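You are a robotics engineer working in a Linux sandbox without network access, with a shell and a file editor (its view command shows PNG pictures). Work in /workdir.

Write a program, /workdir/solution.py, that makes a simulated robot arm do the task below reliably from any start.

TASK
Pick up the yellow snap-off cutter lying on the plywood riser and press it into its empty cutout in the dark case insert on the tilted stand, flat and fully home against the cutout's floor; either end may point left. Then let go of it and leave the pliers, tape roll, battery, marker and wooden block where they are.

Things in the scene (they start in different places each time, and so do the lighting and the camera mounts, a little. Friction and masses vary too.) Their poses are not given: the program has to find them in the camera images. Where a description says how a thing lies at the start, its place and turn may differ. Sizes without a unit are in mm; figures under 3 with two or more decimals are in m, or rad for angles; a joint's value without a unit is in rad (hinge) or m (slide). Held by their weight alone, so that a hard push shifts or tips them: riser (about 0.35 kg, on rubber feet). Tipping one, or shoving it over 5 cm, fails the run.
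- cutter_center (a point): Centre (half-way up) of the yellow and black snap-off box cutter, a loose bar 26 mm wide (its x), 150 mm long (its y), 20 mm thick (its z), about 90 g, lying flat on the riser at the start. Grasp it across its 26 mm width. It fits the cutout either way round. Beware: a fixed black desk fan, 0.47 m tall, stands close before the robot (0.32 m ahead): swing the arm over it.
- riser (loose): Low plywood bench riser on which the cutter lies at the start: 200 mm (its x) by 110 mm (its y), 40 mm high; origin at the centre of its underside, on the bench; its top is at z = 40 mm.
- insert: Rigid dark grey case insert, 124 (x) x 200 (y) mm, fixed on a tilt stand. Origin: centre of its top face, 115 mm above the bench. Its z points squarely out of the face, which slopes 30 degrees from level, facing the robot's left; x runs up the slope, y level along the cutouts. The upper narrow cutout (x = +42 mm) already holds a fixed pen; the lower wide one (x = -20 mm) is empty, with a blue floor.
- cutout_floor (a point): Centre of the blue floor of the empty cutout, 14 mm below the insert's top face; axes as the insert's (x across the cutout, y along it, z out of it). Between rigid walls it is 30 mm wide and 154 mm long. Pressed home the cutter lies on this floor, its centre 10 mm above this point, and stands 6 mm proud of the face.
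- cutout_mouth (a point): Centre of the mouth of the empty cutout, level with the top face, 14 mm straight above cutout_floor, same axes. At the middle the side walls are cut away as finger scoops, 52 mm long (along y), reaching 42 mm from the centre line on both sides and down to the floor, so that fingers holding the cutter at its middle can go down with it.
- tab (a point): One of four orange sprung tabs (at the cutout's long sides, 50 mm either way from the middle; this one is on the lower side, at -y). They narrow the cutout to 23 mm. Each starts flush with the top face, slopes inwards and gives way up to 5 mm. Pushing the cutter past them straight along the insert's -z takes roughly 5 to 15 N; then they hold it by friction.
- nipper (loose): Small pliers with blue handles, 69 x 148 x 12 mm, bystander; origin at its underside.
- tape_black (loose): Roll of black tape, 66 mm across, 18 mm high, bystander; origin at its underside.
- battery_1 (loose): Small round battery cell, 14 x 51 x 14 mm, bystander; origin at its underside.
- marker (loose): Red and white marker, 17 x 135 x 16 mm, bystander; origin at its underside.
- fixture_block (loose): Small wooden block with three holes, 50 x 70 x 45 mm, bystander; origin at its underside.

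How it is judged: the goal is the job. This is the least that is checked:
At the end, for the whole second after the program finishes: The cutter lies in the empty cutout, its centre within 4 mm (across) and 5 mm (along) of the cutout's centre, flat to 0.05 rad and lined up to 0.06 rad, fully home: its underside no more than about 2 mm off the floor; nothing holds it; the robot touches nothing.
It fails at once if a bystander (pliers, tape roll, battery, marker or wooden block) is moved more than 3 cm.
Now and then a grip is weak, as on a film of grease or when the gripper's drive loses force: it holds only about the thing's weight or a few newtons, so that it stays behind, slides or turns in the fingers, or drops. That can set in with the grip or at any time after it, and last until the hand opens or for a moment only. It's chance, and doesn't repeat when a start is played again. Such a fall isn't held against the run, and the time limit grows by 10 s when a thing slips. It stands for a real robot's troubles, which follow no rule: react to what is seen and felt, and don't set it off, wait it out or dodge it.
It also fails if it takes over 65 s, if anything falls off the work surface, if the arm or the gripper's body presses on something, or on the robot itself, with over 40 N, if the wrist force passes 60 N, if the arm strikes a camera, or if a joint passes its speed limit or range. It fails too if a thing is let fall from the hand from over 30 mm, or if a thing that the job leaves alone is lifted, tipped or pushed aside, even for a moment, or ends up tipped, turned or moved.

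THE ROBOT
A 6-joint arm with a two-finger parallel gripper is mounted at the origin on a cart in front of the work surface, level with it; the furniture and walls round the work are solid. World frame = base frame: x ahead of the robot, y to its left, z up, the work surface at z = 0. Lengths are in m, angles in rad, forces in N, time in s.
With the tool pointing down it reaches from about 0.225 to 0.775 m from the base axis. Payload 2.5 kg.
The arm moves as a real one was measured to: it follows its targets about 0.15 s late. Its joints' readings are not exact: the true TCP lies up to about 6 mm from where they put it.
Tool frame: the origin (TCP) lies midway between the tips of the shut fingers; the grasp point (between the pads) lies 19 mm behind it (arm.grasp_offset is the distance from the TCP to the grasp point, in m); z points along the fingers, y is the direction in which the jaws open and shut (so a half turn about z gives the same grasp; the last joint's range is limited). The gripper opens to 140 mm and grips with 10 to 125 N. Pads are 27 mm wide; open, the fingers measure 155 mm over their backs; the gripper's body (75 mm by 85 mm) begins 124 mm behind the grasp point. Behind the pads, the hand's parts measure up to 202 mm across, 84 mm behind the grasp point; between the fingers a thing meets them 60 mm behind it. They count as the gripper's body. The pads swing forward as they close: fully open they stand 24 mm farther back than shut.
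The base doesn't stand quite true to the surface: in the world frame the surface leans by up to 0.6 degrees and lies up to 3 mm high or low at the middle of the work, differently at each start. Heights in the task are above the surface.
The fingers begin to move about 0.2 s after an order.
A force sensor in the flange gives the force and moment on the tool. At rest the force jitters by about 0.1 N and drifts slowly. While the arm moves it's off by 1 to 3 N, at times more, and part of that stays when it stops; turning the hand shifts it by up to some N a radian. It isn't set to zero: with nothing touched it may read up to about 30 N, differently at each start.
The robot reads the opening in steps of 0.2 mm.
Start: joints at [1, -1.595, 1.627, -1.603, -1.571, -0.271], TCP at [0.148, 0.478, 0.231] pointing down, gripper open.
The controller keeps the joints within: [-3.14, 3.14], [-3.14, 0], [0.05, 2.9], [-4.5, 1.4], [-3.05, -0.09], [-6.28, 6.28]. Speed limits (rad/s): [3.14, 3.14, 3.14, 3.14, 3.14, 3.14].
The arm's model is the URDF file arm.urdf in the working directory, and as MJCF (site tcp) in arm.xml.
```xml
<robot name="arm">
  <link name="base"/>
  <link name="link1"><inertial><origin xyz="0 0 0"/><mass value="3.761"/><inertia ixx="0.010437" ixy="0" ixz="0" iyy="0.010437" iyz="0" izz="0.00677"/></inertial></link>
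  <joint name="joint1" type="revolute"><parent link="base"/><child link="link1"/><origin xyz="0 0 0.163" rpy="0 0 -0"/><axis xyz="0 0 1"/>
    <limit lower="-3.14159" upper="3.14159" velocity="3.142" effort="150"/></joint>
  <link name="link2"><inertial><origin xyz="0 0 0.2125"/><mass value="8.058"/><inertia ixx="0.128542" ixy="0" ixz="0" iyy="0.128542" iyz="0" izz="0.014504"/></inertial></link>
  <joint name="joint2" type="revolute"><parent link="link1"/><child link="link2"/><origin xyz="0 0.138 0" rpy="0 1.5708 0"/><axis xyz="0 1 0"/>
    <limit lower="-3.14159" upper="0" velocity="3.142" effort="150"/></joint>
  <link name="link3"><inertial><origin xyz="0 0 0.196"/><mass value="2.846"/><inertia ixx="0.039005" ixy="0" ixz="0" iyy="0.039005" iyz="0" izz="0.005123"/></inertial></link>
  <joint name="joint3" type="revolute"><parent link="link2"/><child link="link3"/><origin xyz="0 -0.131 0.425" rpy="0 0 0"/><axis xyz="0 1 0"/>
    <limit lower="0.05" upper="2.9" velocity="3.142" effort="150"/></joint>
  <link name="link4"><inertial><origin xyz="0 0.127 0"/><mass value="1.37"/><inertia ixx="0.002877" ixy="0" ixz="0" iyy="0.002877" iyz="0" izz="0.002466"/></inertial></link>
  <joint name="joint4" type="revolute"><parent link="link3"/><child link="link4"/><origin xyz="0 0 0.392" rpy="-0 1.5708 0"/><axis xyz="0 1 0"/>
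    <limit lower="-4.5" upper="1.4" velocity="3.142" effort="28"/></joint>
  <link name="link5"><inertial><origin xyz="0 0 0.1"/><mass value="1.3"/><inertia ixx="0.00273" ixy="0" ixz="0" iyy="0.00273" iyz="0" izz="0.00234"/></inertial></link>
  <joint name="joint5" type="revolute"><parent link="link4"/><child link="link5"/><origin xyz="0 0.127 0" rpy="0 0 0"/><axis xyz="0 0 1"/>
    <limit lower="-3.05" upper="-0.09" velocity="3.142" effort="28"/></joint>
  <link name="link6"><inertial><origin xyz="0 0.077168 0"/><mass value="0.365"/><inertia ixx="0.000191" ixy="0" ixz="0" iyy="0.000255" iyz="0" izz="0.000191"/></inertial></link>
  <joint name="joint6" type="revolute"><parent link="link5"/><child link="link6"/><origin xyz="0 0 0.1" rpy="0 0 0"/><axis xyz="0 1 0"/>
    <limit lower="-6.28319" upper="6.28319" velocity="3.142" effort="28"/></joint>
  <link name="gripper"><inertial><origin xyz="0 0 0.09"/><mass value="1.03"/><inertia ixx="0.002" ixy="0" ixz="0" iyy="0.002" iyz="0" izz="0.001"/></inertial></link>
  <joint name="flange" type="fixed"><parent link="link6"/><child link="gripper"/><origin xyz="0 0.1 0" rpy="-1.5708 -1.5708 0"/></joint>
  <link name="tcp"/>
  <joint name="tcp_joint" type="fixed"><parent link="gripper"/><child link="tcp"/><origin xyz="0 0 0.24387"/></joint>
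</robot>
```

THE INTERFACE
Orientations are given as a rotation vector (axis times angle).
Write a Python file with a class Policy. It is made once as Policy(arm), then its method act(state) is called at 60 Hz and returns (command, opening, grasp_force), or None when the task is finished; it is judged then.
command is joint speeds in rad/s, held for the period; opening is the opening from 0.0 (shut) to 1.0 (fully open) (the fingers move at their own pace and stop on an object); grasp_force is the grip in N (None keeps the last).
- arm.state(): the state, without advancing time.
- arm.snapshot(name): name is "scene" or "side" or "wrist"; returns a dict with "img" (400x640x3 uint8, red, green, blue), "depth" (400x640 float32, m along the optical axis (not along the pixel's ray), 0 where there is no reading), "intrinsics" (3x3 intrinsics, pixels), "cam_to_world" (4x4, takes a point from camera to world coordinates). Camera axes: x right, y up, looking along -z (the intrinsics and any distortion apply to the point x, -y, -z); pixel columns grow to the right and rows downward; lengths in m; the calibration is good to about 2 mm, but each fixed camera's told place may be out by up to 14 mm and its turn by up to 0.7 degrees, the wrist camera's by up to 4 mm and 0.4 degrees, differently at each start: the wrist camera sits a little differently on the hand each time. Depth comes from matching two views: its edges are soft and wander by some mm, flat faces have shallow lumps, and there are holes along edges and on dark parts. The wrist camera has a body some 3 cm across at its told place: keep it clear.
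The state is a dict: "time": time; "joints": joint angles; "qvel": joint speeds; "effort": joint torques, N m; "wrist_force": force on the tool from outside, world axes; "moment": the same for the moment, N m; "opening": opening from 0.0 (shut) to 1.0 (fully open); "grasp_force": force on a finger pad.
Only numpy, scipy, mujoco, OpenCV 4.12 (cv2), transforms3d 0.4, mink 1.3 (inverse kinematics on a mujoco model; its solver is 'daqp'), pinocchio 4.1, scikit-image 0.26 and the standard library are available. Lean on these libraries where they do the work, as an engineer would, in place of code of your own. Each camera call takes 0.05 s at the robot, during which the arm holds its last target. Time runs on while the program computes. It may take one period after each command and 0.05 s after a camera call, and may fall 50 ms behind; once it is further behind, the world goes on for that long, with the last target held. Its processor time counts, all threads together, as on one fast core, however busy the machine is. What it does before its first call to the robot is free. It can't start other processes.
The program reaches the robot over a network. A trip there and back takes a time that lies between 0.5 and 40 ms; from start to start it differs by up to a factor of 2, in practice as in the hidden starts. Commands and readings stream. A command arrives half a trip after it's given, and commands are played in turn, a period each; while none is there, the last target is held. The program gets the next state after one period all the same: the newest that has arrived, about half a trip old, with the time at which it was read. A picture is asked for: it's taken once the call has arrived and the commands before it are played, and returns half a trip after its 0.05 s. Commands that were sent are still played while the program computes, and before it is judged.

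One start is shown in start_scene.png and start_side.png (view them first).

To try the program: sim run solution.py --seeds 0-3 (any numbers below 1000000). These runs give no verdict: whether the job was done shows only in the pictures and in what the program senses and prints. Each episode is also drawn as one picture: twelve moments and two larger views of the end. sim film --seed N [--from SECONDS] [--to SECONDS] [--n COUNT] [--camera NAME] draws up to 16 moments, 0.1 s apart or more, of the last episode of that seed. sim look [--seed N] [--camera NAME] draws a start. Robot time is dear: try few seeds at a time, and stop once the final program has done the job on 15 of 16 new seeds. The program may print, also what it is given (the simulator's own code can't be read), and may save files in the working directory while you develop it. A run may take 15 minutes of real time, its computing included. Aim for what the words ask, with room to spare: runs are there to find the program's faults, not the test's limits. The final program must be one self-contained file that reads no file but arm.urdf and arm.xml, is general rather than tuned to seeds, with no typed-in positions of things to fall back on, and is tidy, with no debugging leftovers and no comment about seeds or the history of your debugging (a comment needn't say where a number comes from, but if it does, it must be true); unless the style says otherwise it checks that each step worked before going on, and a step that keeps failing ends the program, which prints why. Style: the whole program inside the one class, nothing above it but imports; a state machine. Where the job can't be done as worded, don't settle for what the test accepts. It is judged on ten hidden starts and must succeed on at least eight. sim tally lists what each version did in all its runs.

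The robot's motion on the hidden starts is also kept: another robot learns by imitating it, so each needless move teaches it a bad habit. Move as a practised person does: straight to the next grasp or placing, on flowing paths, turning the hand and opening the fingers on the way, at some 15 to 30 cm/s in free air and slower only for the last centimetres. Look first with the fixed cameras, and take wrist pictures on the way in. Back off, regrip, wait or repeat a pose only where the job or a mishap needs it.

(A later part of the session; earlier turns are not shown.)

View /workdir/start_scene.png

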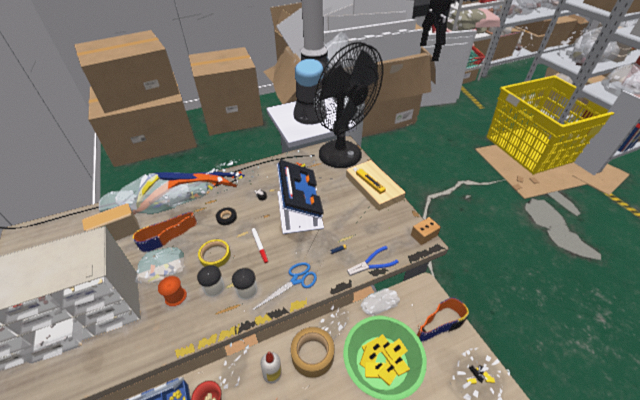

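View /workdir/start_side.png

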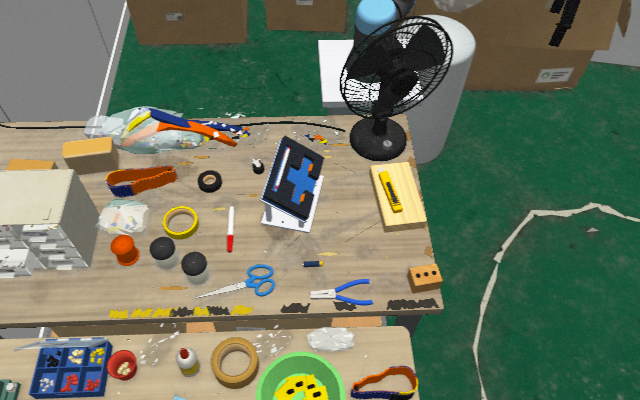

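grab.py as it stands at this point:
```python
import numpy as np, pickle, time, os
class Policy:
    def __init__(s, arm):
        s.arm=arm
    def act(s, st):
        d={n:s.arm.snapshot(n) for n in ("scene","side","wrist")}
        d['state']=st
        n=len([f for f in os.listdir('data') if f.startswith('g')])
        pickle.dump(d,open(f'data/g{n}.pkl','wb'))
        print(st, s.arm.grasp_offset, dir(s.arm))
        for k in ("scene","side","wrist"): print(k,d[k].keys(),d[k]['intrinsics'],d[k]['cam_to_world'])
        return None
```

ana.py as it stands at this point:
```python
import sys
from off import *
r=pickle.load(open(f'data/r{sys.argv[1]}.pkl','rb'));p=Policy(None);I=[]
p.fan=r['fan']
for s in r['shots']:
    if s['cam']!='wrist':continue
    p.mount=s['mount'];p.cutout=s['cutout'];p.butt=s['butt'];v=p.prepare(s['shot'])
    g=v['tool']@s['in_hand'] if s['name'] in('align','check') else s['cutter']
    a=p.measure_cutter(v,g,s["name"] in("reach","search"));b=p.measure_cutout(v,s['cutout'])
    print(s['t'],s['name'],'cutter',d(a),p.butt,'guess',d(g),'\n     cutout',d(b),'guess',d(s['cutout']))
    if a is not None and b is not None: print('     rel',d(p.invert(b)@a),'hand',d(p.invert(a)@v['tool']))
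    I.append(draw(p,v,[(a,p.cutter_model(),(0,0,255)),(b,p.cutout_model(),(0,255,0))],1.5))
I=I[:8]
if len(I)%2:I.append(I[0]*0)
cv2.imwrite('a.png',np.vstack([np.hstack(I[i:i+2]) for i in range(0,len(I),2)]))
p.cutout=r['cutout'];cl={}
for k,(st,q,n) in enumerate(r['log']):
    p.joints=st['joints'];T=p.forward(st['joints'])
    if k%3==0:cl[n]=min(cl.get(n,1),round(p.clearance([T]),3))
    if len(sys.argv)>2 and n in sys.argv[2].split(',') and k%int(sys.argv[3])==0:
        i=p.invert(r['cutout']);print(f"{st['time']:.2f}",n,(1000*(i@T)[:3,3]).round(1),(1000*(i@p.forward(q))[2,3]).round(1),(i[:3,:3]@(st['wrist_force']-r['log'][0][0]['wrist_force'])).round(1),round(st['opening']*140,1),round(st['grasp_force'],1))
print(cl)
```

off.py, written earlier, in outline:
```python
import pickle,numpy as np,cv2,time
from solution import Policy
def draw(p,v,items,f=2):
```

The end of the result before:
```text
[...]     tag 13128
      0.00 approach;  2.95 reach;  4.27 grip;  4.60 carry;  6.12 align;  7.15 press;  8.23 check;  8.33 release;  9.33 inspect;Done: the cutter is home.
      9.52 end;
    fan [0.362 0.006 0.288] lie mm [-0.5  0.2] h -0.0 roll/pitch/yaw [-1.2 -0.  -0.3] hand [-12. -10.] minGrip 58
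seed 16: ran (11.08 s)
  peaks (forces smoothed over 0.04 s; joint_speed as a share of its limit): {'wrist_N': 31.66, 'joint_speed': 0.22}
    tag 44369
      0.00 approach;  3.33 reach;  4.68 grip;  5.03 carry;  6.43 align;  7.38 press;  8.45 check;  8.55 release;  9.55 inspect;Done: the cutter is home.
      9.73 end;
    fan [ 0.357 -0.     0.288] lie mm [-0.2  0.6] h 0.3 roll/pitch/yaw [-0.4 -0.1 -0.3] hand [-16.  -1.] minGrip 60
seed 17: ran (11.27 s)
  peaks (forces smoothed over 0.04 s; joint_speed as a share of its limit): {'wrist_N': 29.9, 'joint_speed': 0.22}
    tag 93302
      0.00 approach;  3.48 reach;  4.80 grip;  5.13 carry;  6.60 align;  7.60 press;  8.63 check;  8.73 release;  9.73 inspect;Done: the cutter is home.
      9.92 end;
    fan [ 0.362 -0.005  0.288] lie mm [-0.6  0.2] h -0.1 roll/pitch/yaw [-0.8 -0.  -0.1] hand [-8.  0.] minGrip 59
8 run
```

```bash
cd /workdir; sim run grab.py --seeds 10 | grep seed; python ana.py 57479 press,check,regrip 6 | cut -c1-130 | head -120; python - <<'E'
from off import *
g=pickle.load(open('data/g8.pkl','rb'));p=Policy(None);p.mount=np.eye(4);I=[]
for n in('side','scene'):
    v=p.prepare(g[n]);print(d(p.spot_cutter(v)),d(p.spot_cutout(v)),d(p.spot_fan(v)))
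    m=np.dstack([v['blue'],v['dark'],v['yellow']]).astype('u1')*255
    I.append(cv2.resize(np.hstack([v['rgb'][50:300,220:470,::-1],m[50:300,220:470]]),None,fx=3.5,fy=3.5,interpolation=0))
cv2.imwrite('b.png',np.vstack(I))
E
```

View /workdir/b.png

View /workdir/a.png

```text
seed 10: ran (1.45 s)
3.2 reach cutter [605.1 -39.1  46.6   7.6   0.6  -0.7] 1 guess [616.6 -37.4  54.6   8.1  -0.7   0. ] 
     cutout [ 452.7 -198.7  101.3  -15.     1.2   30.7] guess [ 462.  -200.   108.6  -14.8   -0.2   31.1]
     rel [-195.6  104.6   49.9  110.    10.9  -29.3] hand [ -6.2  10.  129.    0.4  -9.3 -17.1]
6.4 align cutter [ 457.1 -181.4  134.8  -13.8   -0.1   31.2] 1 guess [ 459.5 -179.1  133.2  -14.7   -0.2   30.8] 
     cutout [ 447.9 -196.5  103.4  -15.8    1.    30.6] guess [ 450.5 -201.7  100.5  -14.8   -0.2   31.1]
     rel [ 1.3  5.2 35.6 92.3  0.1  0.7] hand [ -3.2   1.9   0.9  -0.8 -10.4 -16.3]
8.0833 check cutter [ 448.3 -197.3  100.6  -15.5    1.    20.8] 1 guess [ 447.9 -197.4  102.6  -15.7    1.1   30.6] 
     cutout [ 447.9 -195.8  102.6  -15.3    0.8   30.8] guess [ 447.9 -196.5  103.4  -15.8    1.    30.6]
     rel [  0.1   0.7  -2.4  89.7   0.1 -10. ] hand [ -2.4   1.6   2.1  -1.   -0.6 -16.4]
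12.7 check cutter [ 447.9 -197.4  101.7  -15.1    0.3   35.8] 1 guess [ 447.8 -197.3   99.3  -15.3    0.8   30.7] 
     cutout [ 448.3 -194.8  103.9  -15.4    0.6   30.4] guess [ 447.9 -195.8  102.6  -15.3    0.8   30.8]
     rel [ 1.2  0.3 -3.2 90.4 -0.1  5.4] hand [ -2.1  -0.1  -1.1  -0.5   4.8 -27.5]
15.7333 check cutter [ 447.4 -198.   101.1  -14.9    0.5   23.7] 1 guess [ 448.2 -196.5  101.9  -15.4    0.7   30.5] 
     cutout [ 448.2 -195.1  103.1  -15.4    0.8   30.7] guess [ 448.3 -194.8  103.9  -15.4    0.6   30.4]
     rel [ 1.5 -0.  -3.2 90.6  0.1 -6.9] hand [ -2.3   0.5   2.4  -0.5   1.2 -28. ]
18.7917 check cutter [ 447.5 -197.2  101.3  -15.5    0.6   33.6] 1 guess [ 447.8 -196.8  100.3  -15.4    0.8   30.6] 
     cutout [ 448.2 -194.9  103.6  -15.4    0.7   30.6] guess [ 448.2 -195.1  103.1  -15.4    0.8   30.7]
     rel [ 0.9 -0.  -3.2 90.  -0.1  3. ] hand [ -2.2   0.1   0.2  -0.1   3.8 -27.7]
21.0917 check cutter [ 447.2 -198.2  100.9  -14.8    0.6   26.5] 1 guess [ 447.8 -196.6  101.1  -15.4    0.7   30.6] 
     cutout [ 448.2 -195.2  103.2  -15.4    0.8   30.5] guess [ 448.2 -194.9  103.6  -15.4    0.7   30.6]
     rel [ 1.5 -0.2 -3.6 90.6  0.2 -3.9] hand [ -2.4   0.3   2.   -0.6   0.9 -28.1]
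23.225 check cutter [ 447.5 -197.6  101.2  -15.1    0.5   32.7] 1 guess [ 447.8 -196.7  100.7  -15.3    0.8   30.4] 
     cutout [ 448.3 -195.   103.6  -15.3    0.8   30.4] guess [ 448.2 -195.2  103.2  -15.4    0.8   30.5]
     rel [ 1.  -0.1 -3.5 90.3 -0.1  2.3] hand [ -2.5   0.1   1.3  -0.5   1.5 -27.8]
24.4083 inspect cutter [ 448.1 -196.6  100.3  -15.3    0.2   30.2] 1 guess [ 447.5 -197.6  101.2  -15.1    0.5   32.7] 
     cutout [ 448.6 -195.2  104.   -15.3    0.6   30.4] guess [ 448.3 -195.   103.6  -15.3    0.8   30.4]
     rel [-0.5 -0.1 -3.9 90.3 -0.4 -0.2] hand [ -1.5  -0.7  70.5  -0.5   4.  -27.4]
7.40 press [-2.5  1.6  7.4] 5.1 [-4.9 -1.1  3.4] 23.4 57.1
7.50 press [-2.5  1.6  5.9] 3.5 [-4.  -1.   4.2] 23.4 57.3
7.60 press [-1.9  1.8  4.4] 1.9 [ 0.3 -1.   5.6] 21.8 68.1
7.70 press [-1.9  1.8  2.9] 0.3 [-0.  -1.2  6.9] 21.8 68.1
7.80 press [-1.9  1.8  1.4] -1.3 [ 0.2 -0.8 11.7] 21.8 68.6
7.90 press [-1.9  1.8 -0.3] -2.9 [-0.6 -1.5  4.6] 21.8 68.0
8.00 check [-1.9  1.8 -1.3] -3.9 [ 1.3 -6.1 31.6] 21.8 70.3
8.15 regrip [-1.8  1.9 -1.6] -3.4 [ 1.8 -9.5 47.2] 21.8 71.8
8.25 regrip [-1.9  1.9 -1.4] -1.5 [ 0.3 -8.2 35.2] 21.8 70.7
8.35 regrip [-1.8  1.9 -1.1] -1.5 [-1.4 -2.1  4.7] 24.3 30.8
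8.45 regrip [-1.9  1.9 -1.5] -1.7 [-2.3 -1.5  2.5] 41.7 0.0
8.55 regrip [-1.7  1.8 -1.6] -1.8 [-2.5 -1.6  2.3] 42.1 0.0
8.65 regrip [-1.6  1.6 -1.8] -1.9 [-3.2 -1.3  2.7] 42.1 0.0
8.75 regrip [-1.4  1.5 -1.8] -2.0 [-3.  -1.8  2.4] 42.1 0.0
8.85 regrip [-1.3  1.4 -1.9] -2.1 [-2.6 -0.9  3.3] 42.1 0.0
8.95 regrip [-1.2  1.4 -2. ] -2.1 [-2.5 -1.1  2.7] 42.1 0.0
9.05 regrip [-1.2  1.3 -2.1] -2.2 [-2.5 -1.   3.1] 42.1 0.0
9.15 regrip [-1.1  1.2 -2.2] -2.3 [-2.5 -0.3  2.9] 42.1 0.0
9.25 regrip [-1.   1.1 -2.3] -2.4 [-2.9 -0.8  2.5] 42.1 0.0
9.35 regrip [-0.9  1.1 -2.3] -2.4 [-3.9 -0.6  3.1] 42.1 0.0
9.45 regrip [-0.8  1.  -2.4] -2.5 [-3.8 -0.8  3.5] 42.1 0.0
9.55 regrip [-0.7  0.9 -2.5] -2.6 [-3.7 -0.6  2.5] 42.1 0.0
9.65 regrip [-0.6  0.8 -2.6] -2.7 [-3.9  0.2  3.5] 42.1 0.0
9.75 regrip [-0.5  0.7 -2.7] -2.8 [-4.2 -1.3  4.1] 42.1 0.0
10.15 press [-0.4  0.3 -3.2] -3.2 [-7.4  0.2  3.6] 23.0 59.0
10.25 press [-0.4  0.3 -3.2] -3.3 [-7.1  0.7  4.1] 23.0 59.1
10.35 press [-0.4  0.3 -3.2] -3.4 [-7.7  1.6  3.8] 23.0 59.2
10.45 press [-0.4  0.2 -3.3] -3.4 [-7.8  1.2  3.1] 23.0 59.1
10.55 press [-0.4  0.2 -3.4] -3.5 [-7.7  1.7  2.5] 23.0 59.1
10.65 press [-0.5  0.2 -3.4] -3.5 [-7.1  1.2  2.5] 23.0 59.1
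10.75 press [-0.5  0.1 -3.5] -3.5 [-7.   1.8  2. ] 23.0 59.1
10.85 press [-0.5  0.1 -3.5] -3.6 [-7.   1.6  1.6] 23.0 59.1
10.95 press [-0.6  0.1 -3.6] -3.6 [-6.8  1.7  1.9] 23.0 59.1
11.05 press [-0.6  0.  -3.6] -3.6 [-6.4  1.5  1.9] 23.0 59.1
11.15 press [-0.6  0.  -3.7] -3.7 [-7.8  0.9  1.6] 23.0 59.1
11.25 press [-0.7 -0.  -3.7] -3.7 [-7.3  1.4  1.2] 23.0 59.1
11.35 press [-0.7 -0.  -3.8] -3.7 [-7.8  1.7  2. ] 23.0 59.1
11.45 press [-0.7 -0.1 -3.8] -3.8 [-7.7  1.2  1.3] 23.0 59.2
11.55 press [-0.8 -0.1 -3.8] -3.8 [-7.9  1.2  1.1] 23.0 59.2
11.65 press [-0.8 -0.1 -3.9] -3.8 [-8.   1.7  1.4] 23.0 59.2
11.75 press [-0.8 -0.1 -3.9] -3.9 [-7.9  1.6  1.4] 23.0 59.2
11.85 press [-0.8 -0.2 -3.9] -3.9 [-7.7  1.   1.7] 23.0 59.2
11.95 press [-0.9 -0.2 -4. ] -4.0 [-8.4  1.4  2. ] 23.0 59.2
12.05 press [-0.9 -0.2 -4. ] -4.0 [-8.7  1.1  2. ] 23.0 59.2
12.15 press [-0.9 -0.2 -4.1] -4.1 [-8.3  1.5  2.9] 23.0 59.3
12.25 press [-1.  -0.2 -4. ] -4.2 [-8.6  1.5  4.6] 23.0 59.7
12.35 press [-1.1 -0.3 -4. ] -4.7 [-8.5  2.3  7.8] 23.0 60.2
12.45 press [-1.1 -0.2 -4.1] -5.3 [-8.8  2.3 14.6] 23.0 61.1
12.55 press [-1.1 -0.2 -4.2] -5.9 [-9.3  2.1 22.6] 23.0 62.2
12.65 check [-1.1 -0.2 -4.4] -6.1 [-9.6  1.4 30. ] 23.0 63.3
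12.80 regrip [-1.1 -0.2 -4.4] -4.7 [-9.4  1.3 32.6] 23.0 63.7
12.90 regrip [-1.2 -0.2 -4.1] -4.4 [-7.9 -0.5 17.7] 23.0 61.7
13.00 regrip [-1.3 -0.2 -4.3] -4.4 [-4.6 -0.2  3. ] 33.0 0.3
13.10 regrip [-0.7 -0.1 -4.3] -4.1 [-2.9 -0.   5.9] 41.9 1.3
13.20 regrip [-0.9 -0.1 -4.2] -3.9 [-5.1 -0.   2.7] 42.1 0.1
13.30 regrip [-0.7 -0.2 -4. ] -3.7 [-4.5 -0.4  2.8] 42.1 0.0
13.40 regrip [-0.5 -0.2 -3.8] -3.6 [-5.3  0.2  2.5] 42.1 0.0
13.50 regrip [-0.4 -0.1 -3.7] -3.4 [-3.9  0.2  3.2] 42.1 0.0
13.60 regrip [-0.2 -0.1 -3.5] -3.3 [-4.1 -1.2  2.1] 42.1 0.0
13.70 regrip [-0.1 -0.1 -3.4] -3.1 [-4.7 -0.1  2.2] 42.1 0.0
13.80 regrip [ 0.1 -0.1 -3.2] -2.9 [-4.8 -0.6  2.9] 42.1 0.0
13.90 regrip [ 0.2 -0.1 -3. ] -2.7 [-5.1  0.6  2.3] 42.1 0.0
14.30 press [-0.2  0.1 -2. ] -2.3 [-12.6   2.    8.1] 22.4 59.7
14.40 press [-0.2  0.1 -2. ] -2.3 [-10.8   2.    9.4] 22.4 59.8
14.50 press [-0.3  0.1 -1.9] -2.3 [-9.5  2.2 10.3] 22.4 59.9
14.60 press [-0.3  0.1 -1.8] -2.3 [-9.   2.4 11.3] 22.4 60.0
14.70 press [-0.4  0.1 -1.8] -2.3 [-8.4  1.8 13.7] 22.4 60.0
14.80 press [-0.4  0.1 -1.7] -2.3 [-7.7  1.8 14.3] 22.4 60.1
14.90 press [-0.4  0.1 -1.7] -2.3 [-7.4  1.4 15.7] 22.4 60.2
15.00 press [-0.4  0.1 -1.6] -2.3 [-6.5  1.3 15.8] 22.4 60.3
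15.10 press [-0.5  0.1 -1.5] -2.3 [-6.1  1.4 17.5] 22.4 60.4
15.20 press [-0.5  0.1 -1.5] -2.3 [-5.6  1.1 18.1] 22.4 60.5
15.30 press [-0.6  0.1 -1.4] -2.3 [-4.6  1.5 19.5] 22.4 60.6
15.40 press [-0.6  0.1 -1.3] -2.3 [-4.   1.2 20.5] 22.4 60.7
15.50 press [-0.7  0.1 -1.3] -2.3 [-3.4  0.7 21.4] 22.4 60.7
15.60 press [-0.8  0.1 -1.2] -2.9 [-2.6  1.2 23.6] 22.4 60.9
15.70 check [-0.9  0.1 -1.3] -3.0 [-1.2  1.4 29.8] 22.4 61.4
15.86 regrip [-0.9  0.1 -1.3] -1.3 [-0.4  1.2 30.6] 22.4 61.5
15.96 regrip [-0.9  0.1 -1.1] -1.3 [-2.9  0.1 15.2] 22.4 60.2
16.06 regrip [-0.9  0.1 -1.3] -1.4 [-3.8  0.2  2.4] 36.5 0.0
16.16 regrip [-0.8  0.1 -1.4] -1.8 [-3.3  0.5  2.6] 42.1 0.0
16.26 regrip [-0.4  0.  -1.6] -2.0 [-3.4  0.7  1.9] 42.1 0.0
16.36 regrip [-0.2 -0.1 -1.9] -2.2 [-4.   0.8  3. ] 42.1 0.0
16.46 regrip [ 0.  -0.2 -2.1] -2.5 [-4.  -0.7  2.4] 42.1 0.0
16.56 regrip [ 0.3 -0.2 -2.4] -2.8 [-3.9  0.   2.3] 42.1 0.0
16.96 press [ 0.  -0.4 -3.1] -3.2 [-12.4   1.7   3.1] 22.6 60.2
17.06 press [-0.  -0.5 -3.1] -3.2 [-10.8   1.2   2.7] 22.6 60.2
17.16 press [-0.1 -0.5 -3.2] -3.3 [-9.   1.3  1.8] 22.6 60.2
17.26 press [-0.2 -0.5 -3.3] -3.3 [-9.4  0.4  0.9] 22.6 60.1
17.36 press [-0.3 -0.5 -3.3] -3.3 [-9.3  0.7  0.5] 22.6 60.1
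17.46 press [-0.4 -0.5 -3.4] -3.3 [-9.3  1.   0.1] 22.6 60.1
17.56 press [-0.5 -0.5 -3.4] -3.3 [-9.6  1.9  0.5] 22.6 60.1
17.66 press [-0.6 -0.5 -3.4] -3.3 [-9.4  1.7  0.5] 22.6 60.1
[548.9 -69.5  59.9 -12.9  -4.4   0. ] None [355.   16.3 288.  105.6   0.   -0. ]
[562.7 -77.4  60.7 -13.4  -2.2   0. ] None [374.6  -1.9 288.  103.1   0.   -0. ]
```

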